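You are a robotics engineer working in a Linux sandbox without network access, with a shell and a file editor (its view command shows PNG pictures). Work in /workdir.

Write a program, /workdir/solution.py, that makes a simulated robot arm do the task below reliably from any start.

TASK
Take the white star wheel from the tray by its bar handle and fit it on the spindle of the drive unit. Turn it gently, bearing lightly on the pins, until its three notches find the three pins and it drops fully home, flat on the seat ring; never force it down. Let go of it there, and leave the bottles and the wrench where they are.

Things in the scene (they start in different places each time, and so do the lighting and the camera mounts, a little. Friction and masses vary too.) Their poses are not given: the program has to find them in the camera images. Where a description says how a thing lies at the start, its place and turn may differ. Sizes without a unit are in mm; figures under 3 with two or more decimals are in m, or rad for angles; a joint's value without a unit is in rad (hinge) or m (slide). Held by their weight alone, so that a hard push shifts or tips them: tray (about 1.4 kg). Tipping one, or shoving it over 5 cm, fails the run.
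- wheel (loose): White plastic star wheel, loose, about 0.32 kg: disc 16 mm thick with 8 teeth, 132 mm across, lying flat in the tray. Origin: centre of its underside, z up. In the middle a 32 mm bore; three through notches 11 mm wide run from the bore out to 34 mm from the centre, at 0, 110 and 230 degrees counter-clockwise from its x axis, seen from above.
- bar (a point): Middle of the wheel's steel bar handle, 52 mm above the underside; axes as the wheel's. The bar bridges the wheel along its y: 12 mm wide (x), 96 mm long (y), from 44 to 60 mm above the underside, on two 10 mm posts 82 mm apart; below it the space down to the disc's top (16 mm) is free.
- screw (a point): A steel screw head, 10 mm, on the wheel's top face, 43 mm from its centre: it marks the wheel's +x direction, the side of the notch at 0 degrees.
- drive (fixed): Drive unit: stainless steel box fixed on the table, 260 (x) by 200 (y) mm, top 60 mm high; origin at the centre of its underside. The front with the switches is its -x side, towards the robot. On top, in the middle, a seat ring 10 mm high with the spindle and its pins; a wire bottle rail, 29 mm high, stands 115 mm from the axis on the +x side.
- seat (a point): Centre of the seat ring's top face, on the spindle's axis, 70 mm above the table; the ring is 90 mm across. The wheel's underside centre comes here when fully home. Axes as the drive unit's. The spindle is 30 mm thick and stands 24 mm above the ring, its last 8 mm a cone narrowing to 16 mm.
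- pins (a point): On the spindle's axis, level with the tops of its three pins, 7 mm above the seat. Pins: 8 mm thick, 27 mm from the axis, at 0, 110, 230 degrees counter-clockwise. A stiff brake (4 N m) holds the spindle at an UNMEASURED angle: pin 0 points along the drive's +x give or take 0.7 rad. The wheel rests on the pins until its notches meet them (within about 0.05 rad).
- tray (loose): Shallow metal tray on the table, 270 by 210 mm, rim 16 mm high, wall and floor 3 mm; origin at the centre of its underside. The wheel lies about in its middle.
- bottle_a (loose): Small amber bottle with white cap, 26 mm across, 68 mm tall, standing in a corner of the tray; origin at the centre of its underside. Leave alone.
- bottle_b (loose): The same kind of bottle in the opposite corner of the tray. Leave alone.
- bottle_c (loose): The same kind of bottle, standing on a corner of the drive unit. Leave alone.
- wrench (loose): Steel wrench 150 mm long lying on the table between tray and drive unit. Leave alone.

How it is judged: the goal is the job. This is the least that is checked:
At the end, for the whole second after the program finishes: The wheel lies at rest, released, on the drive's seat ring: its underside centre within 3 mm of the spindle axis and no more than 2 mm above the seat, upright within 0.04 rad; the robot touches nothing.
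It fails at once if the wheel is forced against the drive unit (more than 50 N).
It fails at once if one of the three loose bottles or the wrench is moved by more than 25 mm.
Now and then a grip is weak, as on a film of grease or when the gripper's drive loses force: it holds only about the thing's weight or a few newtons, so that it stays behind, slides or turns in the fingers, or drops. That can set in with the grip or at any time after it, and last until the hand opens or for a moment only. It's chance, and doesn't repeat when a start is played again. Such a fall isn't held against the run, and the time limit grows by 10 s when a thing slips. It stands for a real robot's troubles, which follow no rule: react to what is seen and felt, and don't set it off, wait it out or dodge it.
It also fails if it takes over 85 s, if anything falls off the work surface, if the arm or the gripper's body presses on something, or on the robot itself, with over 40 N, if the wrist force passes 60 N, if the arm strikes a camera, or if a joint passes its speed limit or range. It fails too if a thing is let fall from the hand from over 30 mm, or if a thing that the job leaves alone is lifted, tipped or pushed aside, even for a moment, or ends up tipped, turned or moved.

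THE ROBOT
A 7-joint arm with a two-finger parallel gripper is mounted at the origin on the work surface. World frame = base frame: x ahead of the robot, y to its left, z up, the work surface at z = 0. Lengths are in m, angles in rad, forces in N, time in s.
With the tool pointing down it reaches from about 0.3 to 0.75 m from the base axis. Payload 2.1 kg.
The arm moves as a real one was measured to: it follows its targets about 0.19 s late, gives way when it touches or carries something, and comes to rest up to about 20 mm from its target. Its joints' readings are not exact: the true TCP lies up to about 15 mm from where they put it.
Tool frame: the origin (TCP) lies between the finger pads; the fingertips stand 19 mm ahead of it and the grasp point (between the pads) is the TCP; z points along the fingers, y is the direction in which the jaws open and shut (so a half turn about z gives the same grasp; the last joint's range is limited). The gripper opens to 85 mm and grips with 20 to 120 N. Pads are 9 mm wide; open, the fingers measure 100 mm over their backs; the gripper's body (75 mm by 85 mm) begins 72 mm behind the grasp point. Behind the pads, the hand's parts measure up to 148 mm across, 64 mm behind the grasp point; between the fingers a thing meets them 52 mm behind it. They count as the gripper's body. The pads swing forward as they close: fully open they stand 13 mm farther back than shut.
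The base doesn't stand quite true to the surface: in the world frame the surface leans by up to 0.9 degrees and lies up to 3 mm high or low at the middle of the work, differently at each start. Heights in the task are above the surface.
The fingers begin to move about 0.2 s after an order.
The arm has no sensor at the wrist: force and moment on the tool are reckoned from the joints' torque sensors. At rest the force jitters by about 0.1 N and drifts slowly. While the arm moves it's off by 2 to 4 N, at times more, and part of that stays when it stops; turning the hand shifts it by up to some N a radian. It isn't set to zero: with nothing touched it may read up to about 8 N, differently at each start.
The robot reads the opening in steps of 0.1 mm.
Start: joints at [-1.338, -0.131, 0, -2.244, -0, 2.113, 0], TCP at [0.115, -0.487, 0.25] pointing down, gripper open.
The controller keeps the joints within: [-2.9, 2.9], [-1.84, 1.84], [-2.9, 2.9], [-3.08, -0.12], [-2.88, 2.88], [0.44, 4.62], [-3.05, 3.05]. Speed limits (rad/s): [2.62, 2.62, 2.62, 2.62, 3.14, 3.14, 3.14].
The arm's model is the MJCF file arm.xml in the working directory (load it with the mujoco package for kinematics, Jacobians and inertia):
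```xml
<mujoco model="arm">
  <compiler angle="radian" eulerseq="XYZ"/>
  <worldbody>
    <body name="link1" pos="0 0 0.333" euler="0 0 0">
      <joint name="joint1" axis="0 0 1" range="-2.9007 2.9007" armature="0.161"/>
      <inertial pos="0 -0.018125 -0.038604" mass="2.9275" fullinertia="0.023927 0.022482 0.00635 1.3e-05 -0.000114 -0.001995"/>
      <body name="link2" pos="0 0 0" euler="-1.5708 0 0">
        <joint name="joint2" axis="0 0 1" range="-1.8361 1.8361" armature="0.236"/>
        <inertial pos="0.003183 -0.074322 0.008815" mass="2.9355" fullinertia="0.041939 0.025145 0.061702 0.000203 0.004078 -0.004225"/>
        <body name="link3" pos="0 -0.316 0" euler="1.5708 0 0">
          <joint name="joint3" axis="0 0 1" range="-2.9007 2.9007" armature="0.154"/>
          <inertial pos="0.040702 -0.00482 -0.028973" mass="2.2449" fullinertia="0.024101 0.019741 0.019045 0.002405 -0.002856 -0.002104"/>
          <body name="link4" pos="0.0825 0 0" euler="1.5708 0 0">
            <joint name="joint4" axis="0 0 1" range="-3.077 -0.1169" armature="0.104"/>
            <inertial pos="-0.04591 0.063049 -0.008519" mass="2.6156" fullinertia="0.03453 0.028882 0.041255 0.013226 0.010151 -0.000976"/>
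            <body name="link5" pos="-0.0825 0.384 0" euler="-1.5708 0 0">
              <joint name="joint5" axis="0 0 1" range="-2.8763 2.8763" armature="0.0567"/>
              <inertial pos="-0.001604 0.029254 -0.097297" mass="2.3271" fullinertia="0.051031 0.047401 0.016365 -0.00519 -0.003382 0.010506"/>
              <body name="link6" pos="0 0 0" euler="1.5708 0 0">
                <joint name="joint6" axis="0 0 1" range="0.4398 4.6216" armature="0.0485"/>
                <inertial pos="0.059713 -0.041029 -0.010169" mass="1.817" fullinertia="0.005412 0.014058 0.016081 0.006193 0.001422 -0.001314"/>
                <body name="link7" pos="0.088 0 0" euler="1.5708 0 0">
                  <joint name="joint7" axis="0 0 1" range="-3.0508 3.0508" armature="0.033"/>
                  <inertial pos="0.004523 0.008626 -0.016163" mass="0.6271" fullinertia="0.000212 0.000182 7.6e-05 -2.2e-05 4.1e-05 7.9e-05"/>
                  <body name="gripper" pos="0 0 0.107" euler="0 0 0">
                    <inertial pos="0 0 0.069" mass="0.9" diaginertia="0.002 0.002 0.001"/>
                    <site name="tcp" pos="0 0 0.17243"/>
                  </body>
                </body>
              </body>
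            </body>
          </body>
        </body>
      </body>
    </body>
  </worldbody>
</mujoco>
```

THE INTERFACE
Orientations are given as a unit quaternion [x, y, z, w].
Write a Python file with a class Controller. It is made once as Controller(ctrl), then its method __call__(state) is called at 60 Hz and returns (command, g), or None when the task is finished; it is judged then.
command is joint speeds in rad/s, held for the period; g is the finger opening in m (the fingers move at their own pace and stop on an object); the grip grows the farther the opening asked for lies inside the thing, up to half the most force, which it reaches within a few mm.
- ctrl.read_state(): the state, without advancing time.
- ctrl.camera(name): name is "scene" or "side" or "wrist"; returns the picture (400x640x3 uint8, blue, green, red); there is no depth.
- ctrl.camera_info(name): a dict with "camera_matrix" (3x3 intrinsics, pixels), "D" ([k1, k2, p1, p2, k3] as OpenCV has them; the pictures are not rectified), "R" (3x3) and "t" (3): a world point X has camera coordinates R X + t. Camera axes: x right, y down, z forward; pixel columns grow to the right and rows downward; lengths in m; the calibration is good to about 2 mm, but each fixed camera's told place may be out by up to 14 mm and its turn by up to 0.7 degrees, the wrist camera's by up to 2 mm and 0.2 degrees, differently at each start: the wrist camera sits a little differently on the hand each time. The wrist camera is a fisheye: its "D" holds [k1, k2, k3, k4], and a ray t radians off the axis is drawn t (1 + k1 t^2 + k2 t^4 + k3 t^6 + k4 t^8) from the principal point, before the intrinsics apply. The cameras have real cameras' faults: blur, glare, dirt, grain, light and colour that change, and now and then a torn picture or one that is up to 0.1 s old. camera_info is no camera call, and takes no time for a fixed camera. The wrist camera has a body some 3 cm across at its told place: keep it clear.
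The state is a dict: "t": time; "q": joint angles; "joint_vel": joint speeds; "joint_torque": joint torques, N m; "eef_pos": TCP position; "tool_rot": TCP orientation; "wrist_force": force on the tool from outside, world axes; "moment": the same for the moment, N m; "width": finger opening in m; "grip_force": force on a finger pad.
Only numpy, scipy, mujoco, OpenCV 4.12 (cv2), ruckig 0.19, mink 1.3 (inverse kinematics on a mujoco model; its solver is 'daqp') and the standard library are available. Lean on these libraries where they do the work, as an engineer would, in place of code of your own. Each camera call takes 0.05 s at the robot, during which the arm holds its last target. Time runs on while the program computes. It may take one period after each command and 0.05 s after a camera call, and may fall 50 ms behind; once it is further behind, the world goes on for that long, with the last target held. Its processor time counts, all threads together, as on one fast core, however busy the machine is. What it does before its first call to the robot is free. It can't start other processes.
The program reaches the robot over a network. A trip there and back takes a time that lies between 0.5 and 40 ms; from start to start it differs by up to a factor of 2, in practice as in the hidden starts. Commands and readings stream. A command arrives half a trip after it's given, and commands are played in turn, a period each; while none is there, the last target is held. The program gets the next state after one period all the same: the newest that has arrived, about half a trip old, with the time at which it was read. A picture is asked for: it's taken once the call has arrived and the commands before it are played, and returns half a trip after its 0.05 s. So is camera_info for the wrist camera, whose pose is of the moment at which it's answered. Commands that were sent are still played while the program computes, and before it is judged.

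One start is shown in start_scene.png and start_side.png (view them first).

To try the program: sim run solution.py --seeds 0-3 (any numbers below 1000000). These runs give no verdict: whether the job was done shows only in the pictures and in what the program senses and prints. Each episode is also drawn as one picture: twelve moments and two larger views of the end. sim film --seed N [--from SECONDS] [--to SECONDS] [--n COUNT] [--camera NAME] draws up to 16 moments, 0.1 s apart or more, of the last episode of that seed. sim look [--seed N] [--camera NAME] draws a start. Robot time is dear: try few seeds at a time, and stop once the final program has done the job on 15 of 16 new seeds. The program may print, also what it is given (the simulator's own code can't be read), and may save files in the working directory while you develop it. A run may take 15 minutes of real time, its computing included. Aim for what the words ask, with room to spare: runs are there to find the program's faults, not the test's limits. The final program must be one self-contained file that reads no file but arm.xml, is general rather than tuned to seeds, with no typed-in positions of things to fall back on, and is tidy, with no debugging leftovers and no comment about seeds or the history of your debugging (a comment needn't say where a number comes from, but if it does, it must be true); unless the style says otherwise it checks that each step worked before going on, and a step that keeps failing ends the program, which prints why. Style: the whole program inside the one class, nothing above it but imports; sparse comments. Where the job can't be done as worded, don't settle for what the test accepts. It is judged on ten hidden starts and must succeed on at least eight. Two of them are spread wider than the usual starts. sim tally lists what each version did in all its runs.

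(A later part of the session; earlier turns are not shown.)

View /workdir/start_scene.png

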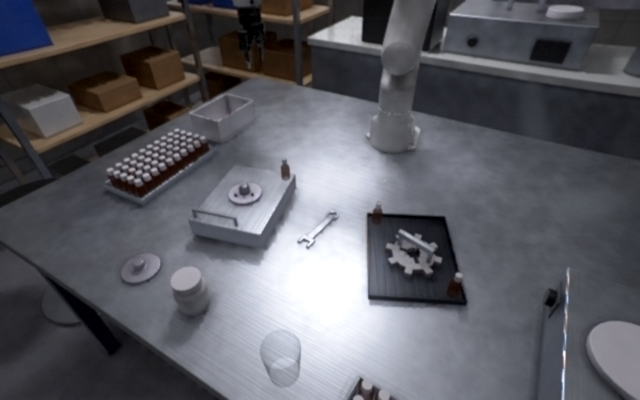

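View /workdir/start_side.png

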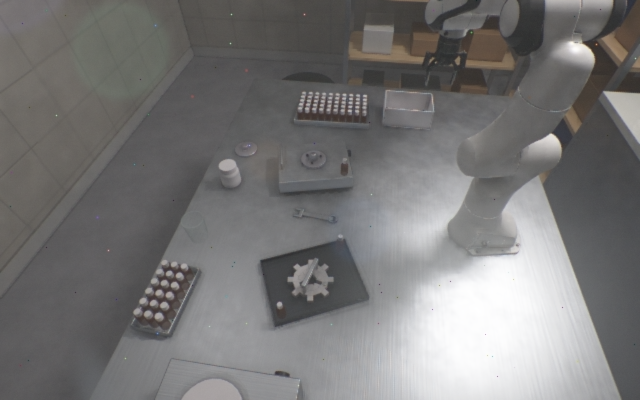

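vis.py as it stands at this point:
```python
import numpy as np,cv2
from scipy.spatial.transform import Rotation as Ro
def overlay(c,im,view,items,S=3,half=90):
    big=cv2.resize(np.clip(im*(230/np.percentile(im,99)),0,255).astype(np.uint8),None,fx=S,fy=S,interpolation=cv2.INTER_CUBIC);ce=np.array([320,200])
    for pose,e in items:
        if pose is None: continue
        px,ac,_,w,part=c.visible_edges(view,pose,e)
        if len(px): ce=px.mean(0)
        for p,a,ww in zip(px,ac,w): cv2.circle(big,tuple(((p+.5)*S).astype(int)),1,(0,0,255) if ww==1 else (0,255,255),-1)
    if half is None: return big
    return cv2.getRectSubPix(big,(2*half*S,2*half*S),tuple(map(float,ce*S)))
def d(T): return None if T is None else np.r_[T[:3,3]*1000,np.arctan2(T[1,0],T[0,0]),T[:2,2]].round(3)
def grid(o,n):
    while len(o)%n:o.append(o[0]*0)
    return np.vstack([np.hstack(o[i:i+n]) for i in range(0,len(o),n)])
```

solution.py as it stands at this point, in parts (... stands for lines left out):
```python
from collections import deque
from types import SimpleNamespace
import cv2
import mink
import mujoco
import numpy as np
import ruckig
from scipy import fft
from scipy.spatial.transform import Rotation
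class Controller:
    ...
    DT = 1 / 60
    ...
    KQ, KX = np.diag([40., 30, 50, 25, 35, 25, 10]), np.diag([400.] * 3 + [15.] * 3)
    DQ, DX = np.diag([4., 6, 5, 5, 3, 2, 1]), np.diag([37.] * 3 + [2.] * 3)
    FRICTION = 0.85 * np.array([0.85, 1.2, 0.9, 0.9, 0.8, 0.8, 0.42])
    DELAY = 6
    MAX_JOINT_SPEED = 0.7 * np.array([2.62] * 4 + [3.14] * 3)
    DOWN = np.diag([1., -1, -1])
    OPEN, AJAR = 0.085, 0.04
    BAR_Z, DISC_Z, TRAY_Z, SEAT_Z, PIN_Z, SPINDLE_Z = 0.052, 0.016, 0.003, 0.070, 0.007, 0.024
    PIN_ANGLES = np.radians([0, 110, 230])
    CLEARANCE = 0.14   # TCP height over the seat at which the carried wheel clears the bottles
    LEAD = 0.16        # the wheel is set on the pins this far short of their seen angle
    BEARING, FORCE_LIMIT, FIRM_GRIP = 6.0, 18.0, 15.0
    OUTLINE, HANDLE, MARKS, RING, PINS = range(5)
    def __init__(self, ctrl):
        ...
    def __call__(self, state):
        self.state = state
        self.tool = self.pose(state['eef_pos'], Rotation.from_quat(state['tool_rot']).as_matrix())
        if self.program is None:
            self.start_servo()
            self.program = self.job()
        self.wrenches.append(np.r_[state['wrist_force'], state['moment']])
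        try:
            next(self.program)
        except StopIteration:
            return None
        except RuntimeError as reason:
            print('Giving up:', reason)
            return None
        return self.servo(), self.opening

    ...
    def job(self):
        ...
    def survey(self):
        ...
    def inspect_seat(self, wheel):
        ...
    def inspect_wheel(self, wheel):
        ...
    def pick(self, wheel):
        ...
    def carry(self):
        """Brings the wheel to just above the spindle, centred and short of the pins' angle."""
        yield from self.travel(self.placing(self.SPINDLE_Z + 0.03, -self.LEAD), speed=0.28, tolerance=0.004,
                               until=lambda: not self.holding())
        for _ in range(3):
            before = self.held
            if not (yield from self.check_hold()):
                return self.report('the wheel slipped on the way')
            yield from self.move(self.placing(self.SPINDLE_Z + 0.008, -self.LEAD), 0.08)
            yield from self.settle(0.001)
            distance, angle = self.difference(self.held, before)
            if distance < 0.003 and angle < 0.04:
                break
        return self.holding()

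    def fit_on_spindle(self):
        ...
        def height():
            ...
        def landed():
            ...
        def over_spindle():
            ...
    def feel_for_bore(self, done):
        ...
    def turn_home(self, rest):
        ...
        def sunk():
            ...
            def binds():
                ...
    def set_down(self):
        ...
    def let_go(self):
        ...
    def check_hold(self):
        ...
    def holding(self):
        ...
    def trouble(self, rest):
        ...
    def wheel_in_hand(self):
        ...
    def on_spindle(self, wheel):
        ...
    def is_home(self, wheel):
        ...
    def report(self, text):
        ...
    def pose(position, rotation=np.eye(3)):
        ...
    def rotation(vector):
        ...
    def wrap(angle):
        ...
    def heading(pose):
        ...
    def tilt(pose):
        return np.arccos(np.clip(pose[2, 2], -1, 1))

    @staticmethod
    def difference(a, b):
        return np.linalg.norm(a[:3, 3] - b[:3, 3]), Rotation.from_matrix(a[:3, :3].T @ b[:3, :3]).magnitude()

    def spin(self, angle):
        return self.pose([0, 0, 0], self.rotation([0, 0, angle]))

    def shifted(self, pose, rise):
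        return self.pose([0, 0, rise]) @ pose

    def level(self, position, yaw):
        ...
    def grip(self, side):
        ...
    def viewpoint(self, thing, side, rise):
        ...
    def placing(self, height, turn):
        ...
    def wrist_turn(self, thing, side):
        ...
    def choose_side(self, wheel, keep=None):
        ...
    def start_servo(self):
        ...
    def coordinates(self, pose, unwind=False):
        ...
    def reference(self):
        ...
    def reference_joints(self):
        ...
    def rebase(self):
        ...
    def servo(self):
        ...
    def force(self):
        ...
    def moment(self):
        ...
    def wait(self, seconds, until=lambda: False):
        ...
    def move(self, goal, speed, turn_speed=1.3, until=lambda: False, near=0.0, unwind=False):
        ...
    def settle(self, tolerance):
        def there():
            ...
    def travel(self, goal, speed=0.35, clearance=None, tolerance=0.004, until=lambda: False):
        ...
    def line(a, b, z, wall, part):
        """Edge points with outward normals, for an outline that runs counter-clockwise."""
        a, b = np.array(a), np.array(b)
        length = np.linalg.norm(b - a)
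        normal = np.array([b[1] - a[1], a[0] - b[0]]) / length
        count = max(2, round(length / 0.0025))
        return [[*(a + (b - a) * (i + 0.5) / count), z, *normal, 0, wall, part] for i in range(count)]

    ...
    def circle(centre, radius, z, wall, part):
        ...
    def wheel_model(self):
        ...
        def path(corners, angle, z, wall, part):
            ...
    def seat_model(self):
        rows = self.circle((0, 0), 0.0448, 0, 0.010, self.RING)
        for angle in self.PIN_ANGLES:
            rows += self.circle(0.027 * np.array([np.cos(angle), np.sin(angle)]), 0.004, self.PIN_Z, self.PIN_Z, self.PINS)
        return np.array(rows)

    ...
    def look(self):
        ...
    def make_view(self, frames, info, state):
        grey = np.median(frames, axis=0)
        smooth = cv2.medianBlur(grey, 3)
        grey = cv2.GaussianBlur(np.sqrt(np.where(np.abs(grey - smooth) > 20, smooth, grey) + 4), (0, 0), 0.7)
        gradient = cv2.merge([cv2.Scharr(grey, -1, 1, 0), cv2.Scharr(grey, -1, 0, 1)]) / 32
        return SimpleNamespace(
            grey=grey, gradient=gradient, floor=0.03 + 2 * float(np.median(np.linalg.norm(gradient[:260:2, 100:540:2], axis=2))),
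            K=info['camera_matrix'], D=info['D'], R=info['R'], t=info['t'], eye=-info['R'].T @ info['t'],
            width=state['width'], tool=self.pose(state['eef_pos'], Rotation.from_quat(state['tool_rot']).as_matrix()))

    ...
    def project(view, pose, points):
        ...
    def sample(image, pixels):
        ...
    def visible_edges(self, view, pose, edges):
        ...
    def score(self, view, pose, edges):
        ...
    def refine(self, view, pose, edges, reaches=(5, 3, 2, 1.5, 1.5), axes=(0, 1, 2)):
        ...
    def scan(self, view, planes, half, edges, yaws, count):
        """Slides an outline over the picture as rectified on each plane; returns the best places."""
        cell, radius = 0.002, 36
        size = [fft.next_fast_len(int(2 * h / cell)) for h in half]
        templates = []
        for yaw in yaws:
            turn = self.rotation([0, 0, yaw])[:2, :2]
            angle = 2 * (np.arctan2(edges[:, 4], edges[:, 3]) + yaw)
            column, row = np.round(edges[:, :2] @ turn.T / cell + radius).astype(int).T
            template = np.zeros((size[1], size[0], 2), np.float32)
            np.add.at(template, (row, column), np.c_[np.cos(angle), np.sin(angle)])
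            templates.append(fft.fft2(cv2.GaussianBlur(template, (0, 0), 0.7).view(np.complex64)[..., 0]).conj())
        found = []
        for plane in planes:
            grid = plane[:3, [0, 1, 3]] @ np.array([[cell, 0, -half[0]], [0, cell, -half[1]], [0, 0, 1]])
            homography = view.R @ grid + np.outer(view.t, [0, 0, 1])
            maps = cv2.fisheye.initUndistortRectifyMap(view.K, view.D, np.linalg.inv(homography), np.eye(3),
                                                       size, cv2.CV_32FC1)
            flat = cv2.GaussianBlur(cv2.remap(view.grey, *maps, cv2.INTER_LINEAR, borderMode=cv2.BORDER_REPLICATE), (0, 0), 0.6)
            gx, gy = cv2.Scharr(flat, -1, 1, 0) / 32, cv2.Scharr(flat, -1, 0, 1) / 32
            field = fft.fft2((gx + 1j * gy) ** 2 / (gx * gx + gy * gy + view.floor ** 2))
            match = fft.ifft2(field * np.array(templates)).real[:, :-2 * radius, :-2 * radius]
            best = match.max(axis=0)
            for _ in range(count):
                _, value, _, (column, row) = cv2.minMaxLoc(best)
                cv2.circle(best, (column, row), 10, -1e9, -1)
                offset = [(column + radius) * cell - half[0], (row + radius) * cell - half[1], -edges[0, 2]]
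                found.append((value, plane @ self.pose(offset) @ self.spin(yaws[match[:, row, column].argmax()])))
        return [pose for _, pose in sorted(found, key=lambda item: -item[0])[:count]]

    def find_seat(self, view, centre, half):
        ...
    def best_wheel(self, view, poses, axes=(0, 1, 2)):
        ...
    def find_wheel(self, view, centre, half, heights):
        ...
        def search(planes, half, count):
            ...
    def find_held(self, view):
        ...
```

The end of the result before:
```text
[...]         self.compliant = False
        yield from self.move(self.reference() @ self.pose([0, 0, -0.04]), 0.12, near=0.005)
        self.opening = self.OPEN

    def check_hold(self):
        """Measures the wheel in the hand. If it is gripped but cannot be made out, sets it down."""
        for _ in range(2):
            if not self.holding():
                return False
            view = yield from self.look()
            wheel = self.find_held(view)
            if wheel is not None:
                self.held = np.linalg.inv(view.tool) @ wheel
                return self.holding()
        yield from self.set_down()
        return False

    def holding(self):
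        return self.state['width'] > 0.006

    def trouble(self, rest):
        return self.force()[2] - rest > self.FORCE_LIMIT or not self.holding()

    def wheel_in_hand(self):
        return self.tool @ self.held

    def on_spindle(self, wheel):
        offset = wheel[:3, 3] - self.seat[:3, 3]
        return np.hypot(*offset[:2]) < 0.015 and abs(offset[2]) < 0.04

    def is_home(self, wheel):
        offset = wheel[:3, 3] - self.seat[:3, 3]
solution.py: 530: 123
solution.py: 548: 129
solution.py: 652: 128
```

```bash
cd /workdir; python - <<'E'
s=open('solution.py').read()
def rep(a,b):
    global s
    assert s.count(a)==1,(s.count(a),a)
    s=s.replace(a,b)
rep("""            rows += self.circle(0.027 * np.array([np.cos(angle), np.sin(angle)]), 0.004, self.PIN_Z, self.PIN_Z, self.PINS)
""","""            centre = 0.027 * np.array([np.cos(angle), np.sin(angle)])
            rows += self.circle(centre, 0.004, self.PIN_Z, self.PIN_Z, self.PINS)
""")
rep("""        return SimpleNamespace(
            grey=grey, gradient=gradient, floor=0.03 + 2 * float(np.median(np.linalg.norm(gradient[:260:2, 100:540:2], axis=2))),
            K=info['camera_matrix'], D=info['D'], R=info['R'], t=info['t'], eye=-info['R'].T @ info['t'],
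            width=state['width'], tool=self.pose(state['eef_pos'], Rotation.from_quat(state['tool_rot']).as_matrix()))
""","""        grain = float(np.median(np.linalg.norm(gradient[:260:2, 100:540:2], axis=2)))
        return SimpleNamespace(grey=grey, gradient=gradient, floor=0.03 + 2 * grain,
                               K=info['camera_matrix'], D=info['D'], R=info['R'], t=info['t'],
                               eye=-info['R'].T @ info['t'], width=state['width'], tool=self.tool_pose(state))
""")
rep("self.tool = self.pose(state['eef_pos'], Rotation.from_quat(state['tool_rot']).as_matrix())","self.tool = self.tool_pose(state)")
rep("""    def spin(self, angle):""","""    def tool_pose(self, state):
        return self.pose(state['eef_pos'], Rotation.from_quat(state['tool_rot']).as_matrix())

    def spin(self, angle):""")
rep("""            flat = cv2.GaussianBlur(cv2.remap(view.grey, *maps, cv2.INTER_LINEAR, borderMode=cv2.BORDER_REPLICATE), (0, 0), 0.6)
""","""            flat = cv2.remap(view.grey, *maps, cv2.INTER_LINEAR, borderMode=cv2.BORDER_REPLICATE)
            flat = cv2.GaussianBlur(flat, (0, 0), 0.6)
""")
rep('''"""Edge points with outward normals, for an outline that runs counter-clockwise."""''','''"""Edge rows (point, outward normal, height of the wall below, part) of a counter-clockwise outline."""''')
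rep("speed=0.28, tolerance=0.004,","speed=0.28,")
open('solution.py','w').write(s)
E
sim run solution.py --seeds 100-107
```

```text
seed 100: ran (26.37 s, 0.55 s of it while the program computed)
  peaks (forces smoothed over 0.04 s; joint_speed as a share of its limit): {'wrist_N': 6.13, 'joint_speed': 0.6}
  printed:
     22.8 s: the hand sank by 6.3 mm
     24.8 s: the wheel is home and released
seed 101: ran (28.75 s, 1.23 s of it while the program computed)
  peaks (forces smoothed over 0.04 s; joint_speed as a share of its limit): {'wrist_N': 5.96, 'joint_speed': 0.43}
  printed:
     25.2 s: the hand sank by 6.1 mm
     27.3 s: the wheel is home and released
seed 102: ran (26.88 s, 0.89 s of it while the program computed)
  peaks (forces smoothed over 0.04 s; joint_speed as a share of its limit): {'wrist_N': 7.25, 'joint_speed': 0.52}
  printed:
     23.3 s: the hand sank by 7.3 mm
     25.4 s: the wheel is home and released
seed 103: ran (29.78 s, 0.53 s of it while the program computed)
  peaks (forces smoothed over 0.04 s; joint_speed as a share of its limit): {'wrist_N': 6.14, 'joint_speed': 0.43}
  printed:
     26.2 s: the hand sank by 6.2 mm
     28.2 s: the wheel is home and released
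seed 104: ran (27.78 s, 1.08 s of it while the program computed)
  peaks (forces smoothed over 0.04 s; joint_speed as a share of its limit): {'wrist_N': 6.56, 'joint_speed': 0.43}
  printed:
     24.2 s: the hand sank by 7.3 mm
     26.3 s: the wheel is home and released
seed 105: ran (26.5 s, 1.12 s of it while the program computed)
  peaks (forces smoothed over 0.04 s; joint_speed as a share of its limit): {'wrist_N': 6.69, 'joint_speed': 0.43}
  printed:
     22.9 s: the hand sank by 7.2 mm
     24.9 s: the wheel is home and released
seed 106: ran (25.33 s, 0.98 s of it while the program computed)
  peaks (forces smoothed over 0.04 s; joint_speed as a share of its limit): {'wrist_N': 5.52, 'joint_speed': 0.43}
  printed:
     21.7 s: the hand sank by 7.0 mm
     23.8 s: the wheel is home and released
seed 107: ran (26.23 s, 1.06 s of it while the program computed)
  peaks (forces smoothed over 0.04 s; joint_speed as a share of its limit): {'wrist_N': 6.69, 'joint_speed': 0.43}
  printed:
     22.6 s: the hand sank by 7.0 mm
     24.7 s: the wheel is home and released
seed 100 drawn, picture: /workdir/pics/film_24_100.png
seed 101 drawn, picture: /workdir/pics/film_24_101.png
seed 102 drawn, picture: /workdir/pics/film_24_102.png
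seed 103 drawn, picture: /workdir/pics/film_24_103.png
seed 104 drawn, picture: /workdir/pics/film_24_104.png
seed 105 drawn, picture: /workdir/pics/film_24_105.png
seed 106 drawn, picture: /workdir/pics/film_24_106.png
seed 107 drawn, picture: /workdir/pics/film_24_107.png
8 run
```

```bash
cd /workdir; sim run solution.py --seeds 108-115 | grep -v drawn; python -c "
import cv2,glob,numpy as np
from vis import grid
o=[];o2=[]
for s in range(100,116):
    im=cv2.imread(sorted(glob.glob(f'pics/film_*_{s}.png'))[-1])
    a=cv2.resize(im[790:990,190:410],None,fx=2,fy=2,interpolation=cv2.INTER_CUBIC);cv2.putText(a,str(s),(5,25),0,.8,(0,255,0),2);o.append(a)
    o2.append(np.hstack([im[:225,:300],im[450:675,900:]]))
cv2.imwrite('m.png',grid(o,4));cv2.imwrite('m2.png',grid(o2,3))"
```

View /workdir/m.png

View /workdir/m2.png

```text
seed 108: ran (26.92 s, 1.02 s of it while the program computed)
  peaks (forces smoothed over 0.04 s; joint_speed as a share of its limit): {'wrist_N': 6.6, 'joint_speed': 0.43}
  printed:
     23.3 s: the hand sank by 7.3 mm
     25.4 s: the wheel is home and released
seed 109: ran (26.57 s, 1.32 s of it while the program computed)
  peaks (forces smoothed over 0.04 s; joint_speed as a share of its limit): {'wrist_N': 5.61, 'joint_speed': 0.6}
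  printed:
     23.0 s: the hand sank by 6.3 mm
     25.0 s: the wheel is home and released
seed 110: ran (29.01 s, 1.17 s of it while the program computed)
  peaks (forces smoothed over 0.04 s; joint_speed as a share of its limit): {'wrist_N': 5.71, 'joint_speed': 0.43}
  printed:
     25.4 s: the hand sank by 6.2 mm
     27.5 s: the wheel is home and released
seed 111: ran (26.62 s, 1.15 s of it while the program computed)
  peaks (forces smoothed over 0.04 s; joint_speed as a share of its limit): {'wrist_N': 6.48, 'joint_speed': 0.43}
  printed:
     23.0 s: the hand sank by 7.5 mm
     25.1 s: the wheel is home and released
seed 112: ran (26.64 s, 1.01 s of it while the program computed)
  peaks (forces smoothed over 0.04 s; joint_speed as a share of its limit): {'wrist_N': 7.11, 'joint_speed': 0.43}
  printed:
     22.9 s: the hand sank by 7.1 mm
     25.0 s: the wheel is home and released
seed 113: ran (30.13 s, 0.82 s of it while the program computed)
  peaks (forces smoothed over 0.04 s; joint_speed as a share of its limit): {'wrist_N': 5.91, 'joint_speed': 0.43}
  printed:
     26.5 s: the hand sank by 7.5 mm
     28.6 s: the wheel is home and released
seed 114: ran (28.28 s, 1.29 s of it while the program computed)
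  peaks (forces smoothed over 0.04 s; joint_speed as a share of its limit): {'wrist_N': 5.22, 'joint_speed': 0.43}
  printed:
     24.7 s: the hand sank by 5.8 mm
     26.7 s: the wheel is home and released
seed 115: ran (27.41 s, 0.97 s of it while the program computed)
  peaks (forces smoothed over 0.04 s; joint_speed as a share of its limit): {'wrist_N': 8.25, 'joint_speed': 0.5}
  printed:
     23.8 s: the hand sank by 7.5 mm
     25.8 s: the wheel is home and released
8 run
```

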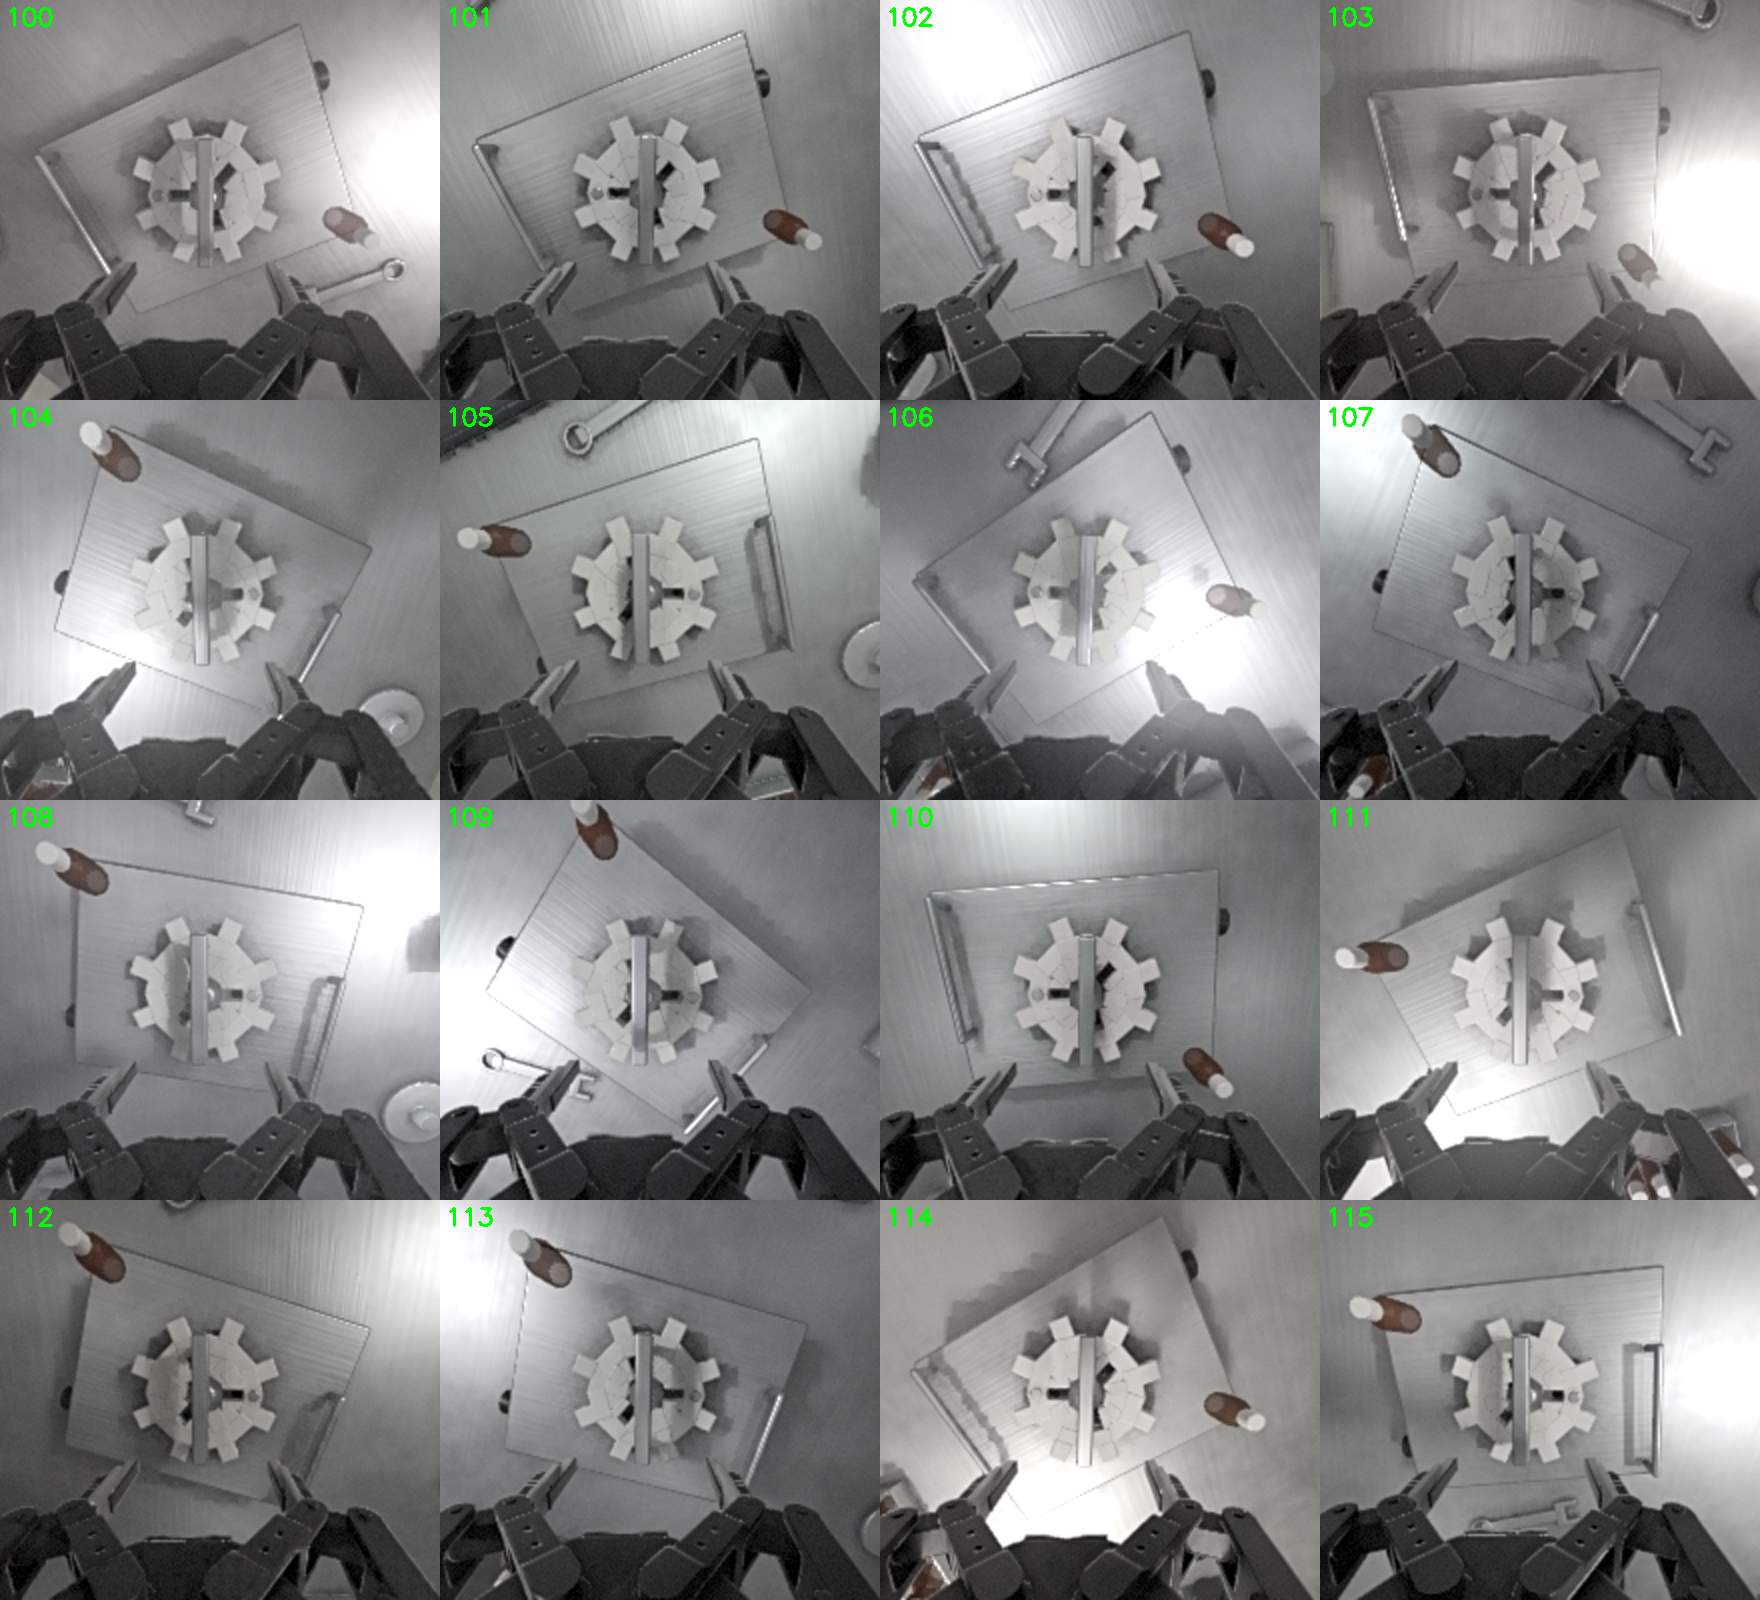

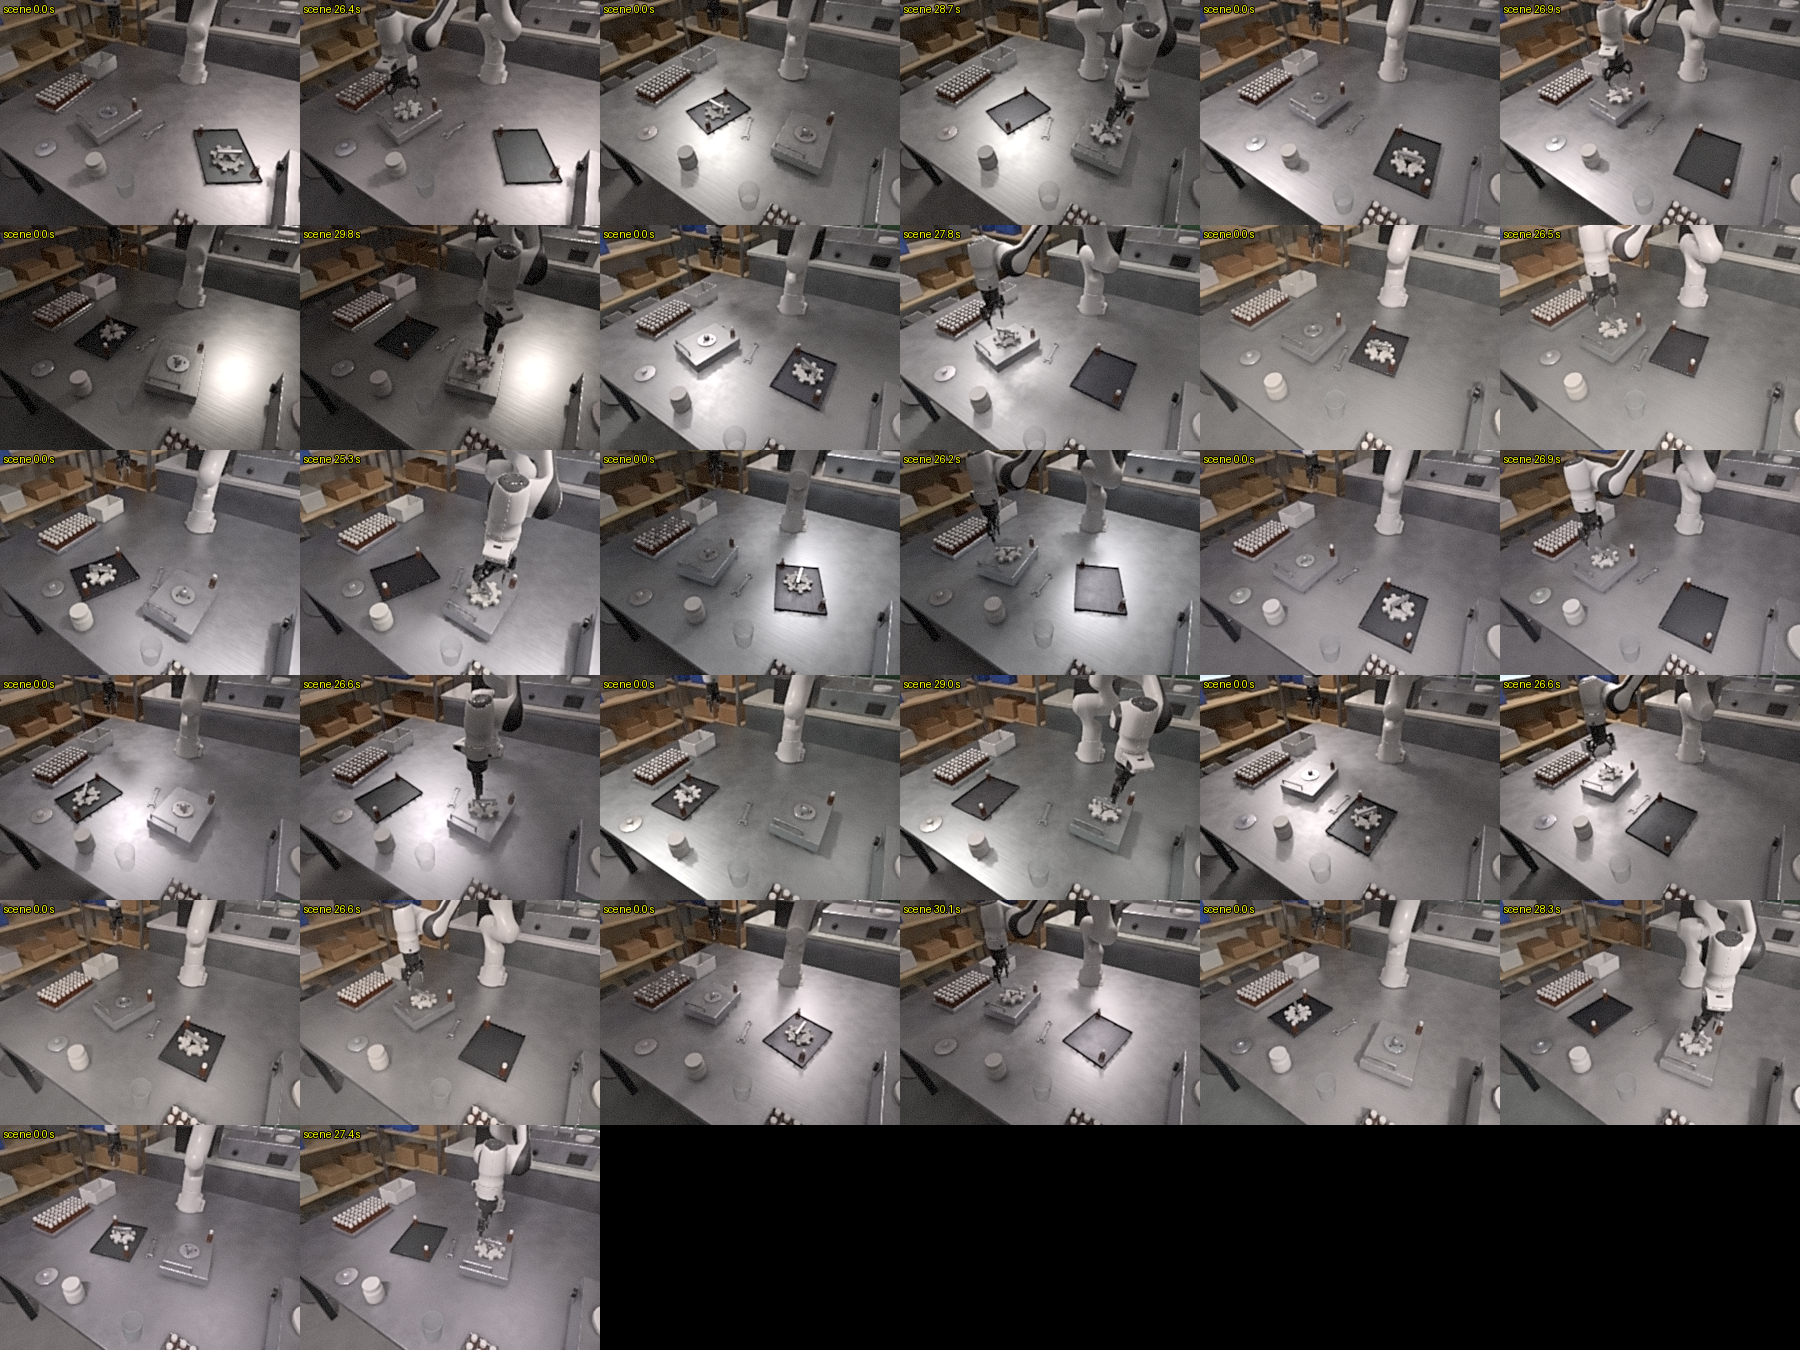

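```bash
cd /workdir; sim tally; grep -nE "last_score|getattr|seed|pickle|open\(|print" solution.py; sed -n '/edge models/,$p' solution.py | grep -n '#'; rm -f dev.py drop_*.py p0.py p1.py a.py
```

```text
version 1, p0.py: 1 runs, on seeds 1; peak wrist force 0 N, highest fall 0 mm, largest shift of a thing to be left alone 0 mm
version 2, p1.py: 1 runs, on seeds 1; peak wrist force 1 N, highest fall 0 mm, largest shift of a thing to be left alone 0 mm
version 3, dev.py: 1 runs, on seeds 1; peak wrist force 8 N, highest fall 0 mm, largest shift of a thing to be left alone 0 mm
version 4, dev.py: 5 runs, on seeds 2-6; peak wrist force 16 N, highest fall 1 mm, largest shift of a thing to be left alone 0 mm
version 5, dev.py: 4 runs, on seeds 3,5,7-8; peak wrist force 8 N, highest fall 0 mm, largest shift of a thing to be left alone 0 mm
version 6, dev.py: 1 runs, on seeds 9; peak wrist force 6 N, highest fall 95 mm, largest shift of a thing to be left alone 2 mm
version 7, dev.py: 1 runs, on seeds 10; peak wrist force 6 N, highest fall 37 mm, largest shift of a thing to be left alone 0 mm
version 8, dev.py: 1 runs, on seeds 11; peak wrist force 8 N, highest fall 60 mm, largest shift of a thing to be left alone 94 mm
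version 9, dev.py: 1 runs, on seeds 12; peak wrist force 7 N, highest fall 54 mm, largest shift of a thing to be left alone 1 mm
version 10, solution.py as it stands: 16 runs, on seeds 100-115; peak wrist force 8 N, highest fall 0 mm, largest shift of a thing to be left alone 0 mm
65:            print('Giving up:', reason)
306:        print(f"{self.state['t']:5.1f} s: {text}")
1:    # ---------------------------------------------------------------- edge models
26:        # Sizes are as the camera draws them: the white disc blooms by about half a millimetre.
31:        # The bar's edges are rounded, so its outline is a little inside its nominal size.
47:    # ---------------------------------------------------------------- vision
83:        # Where a wall faces the camera, a dark part's outline is its foot; a thin pale wall blurs into its rim.
94:        # The fingers lie in the tool's y-z plane, between the camera and what is beyond them.
188:            # The drive faces the robot, so pin 0 cannot point back at it.
```

```bash
cd /workdir; sim film --seed 11 --from 16.2 --to 17.7 --n 12 --camera scene
```

View /workdir/pics/film_15_11.png

```text
picture: /workdir/pics/part_1_11.png
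```

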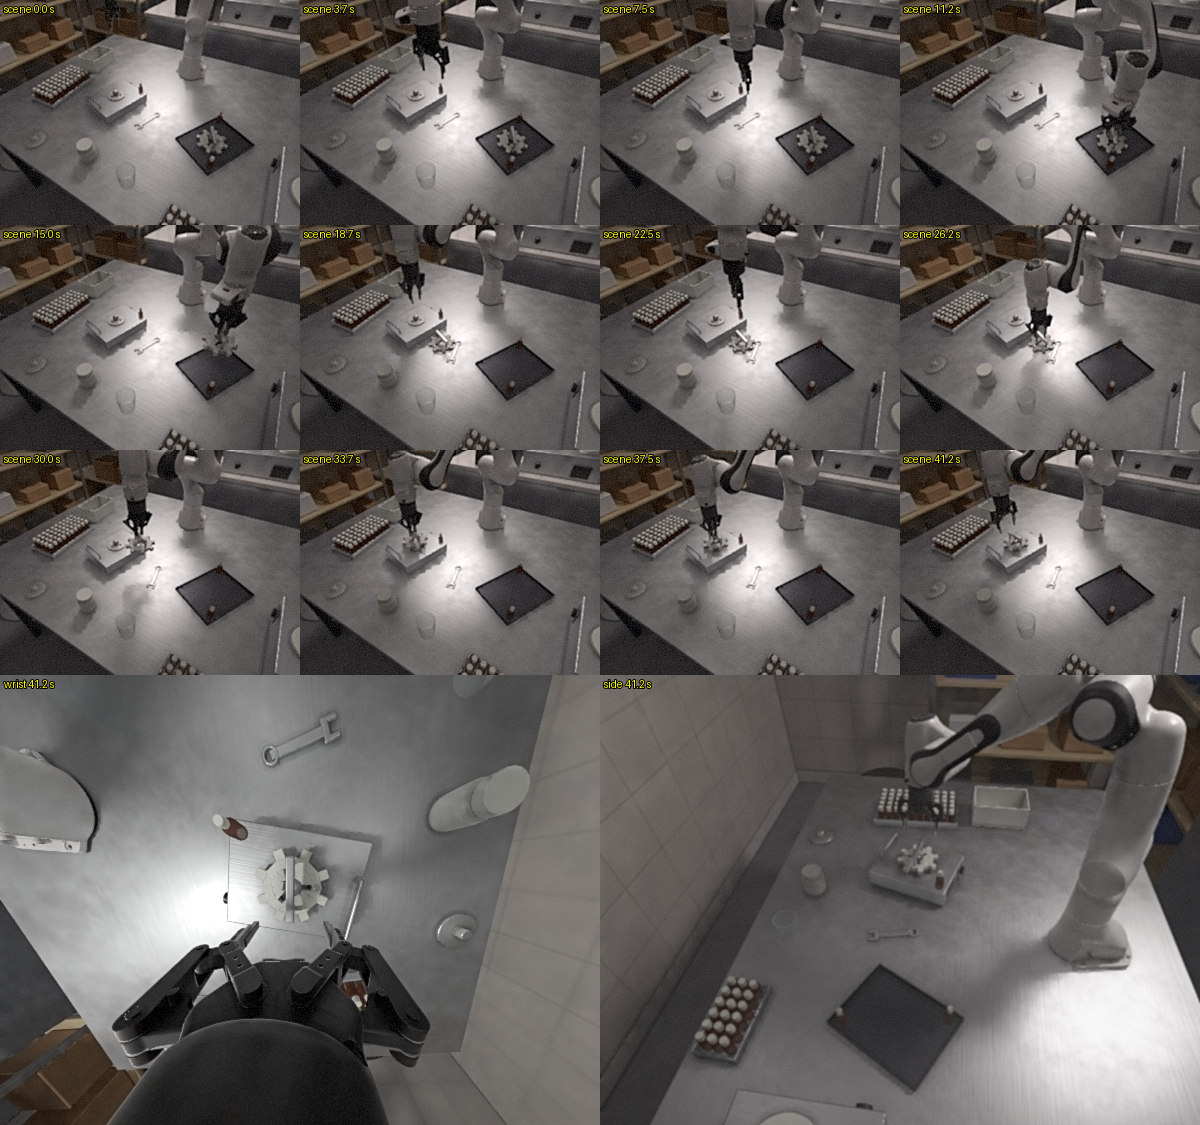

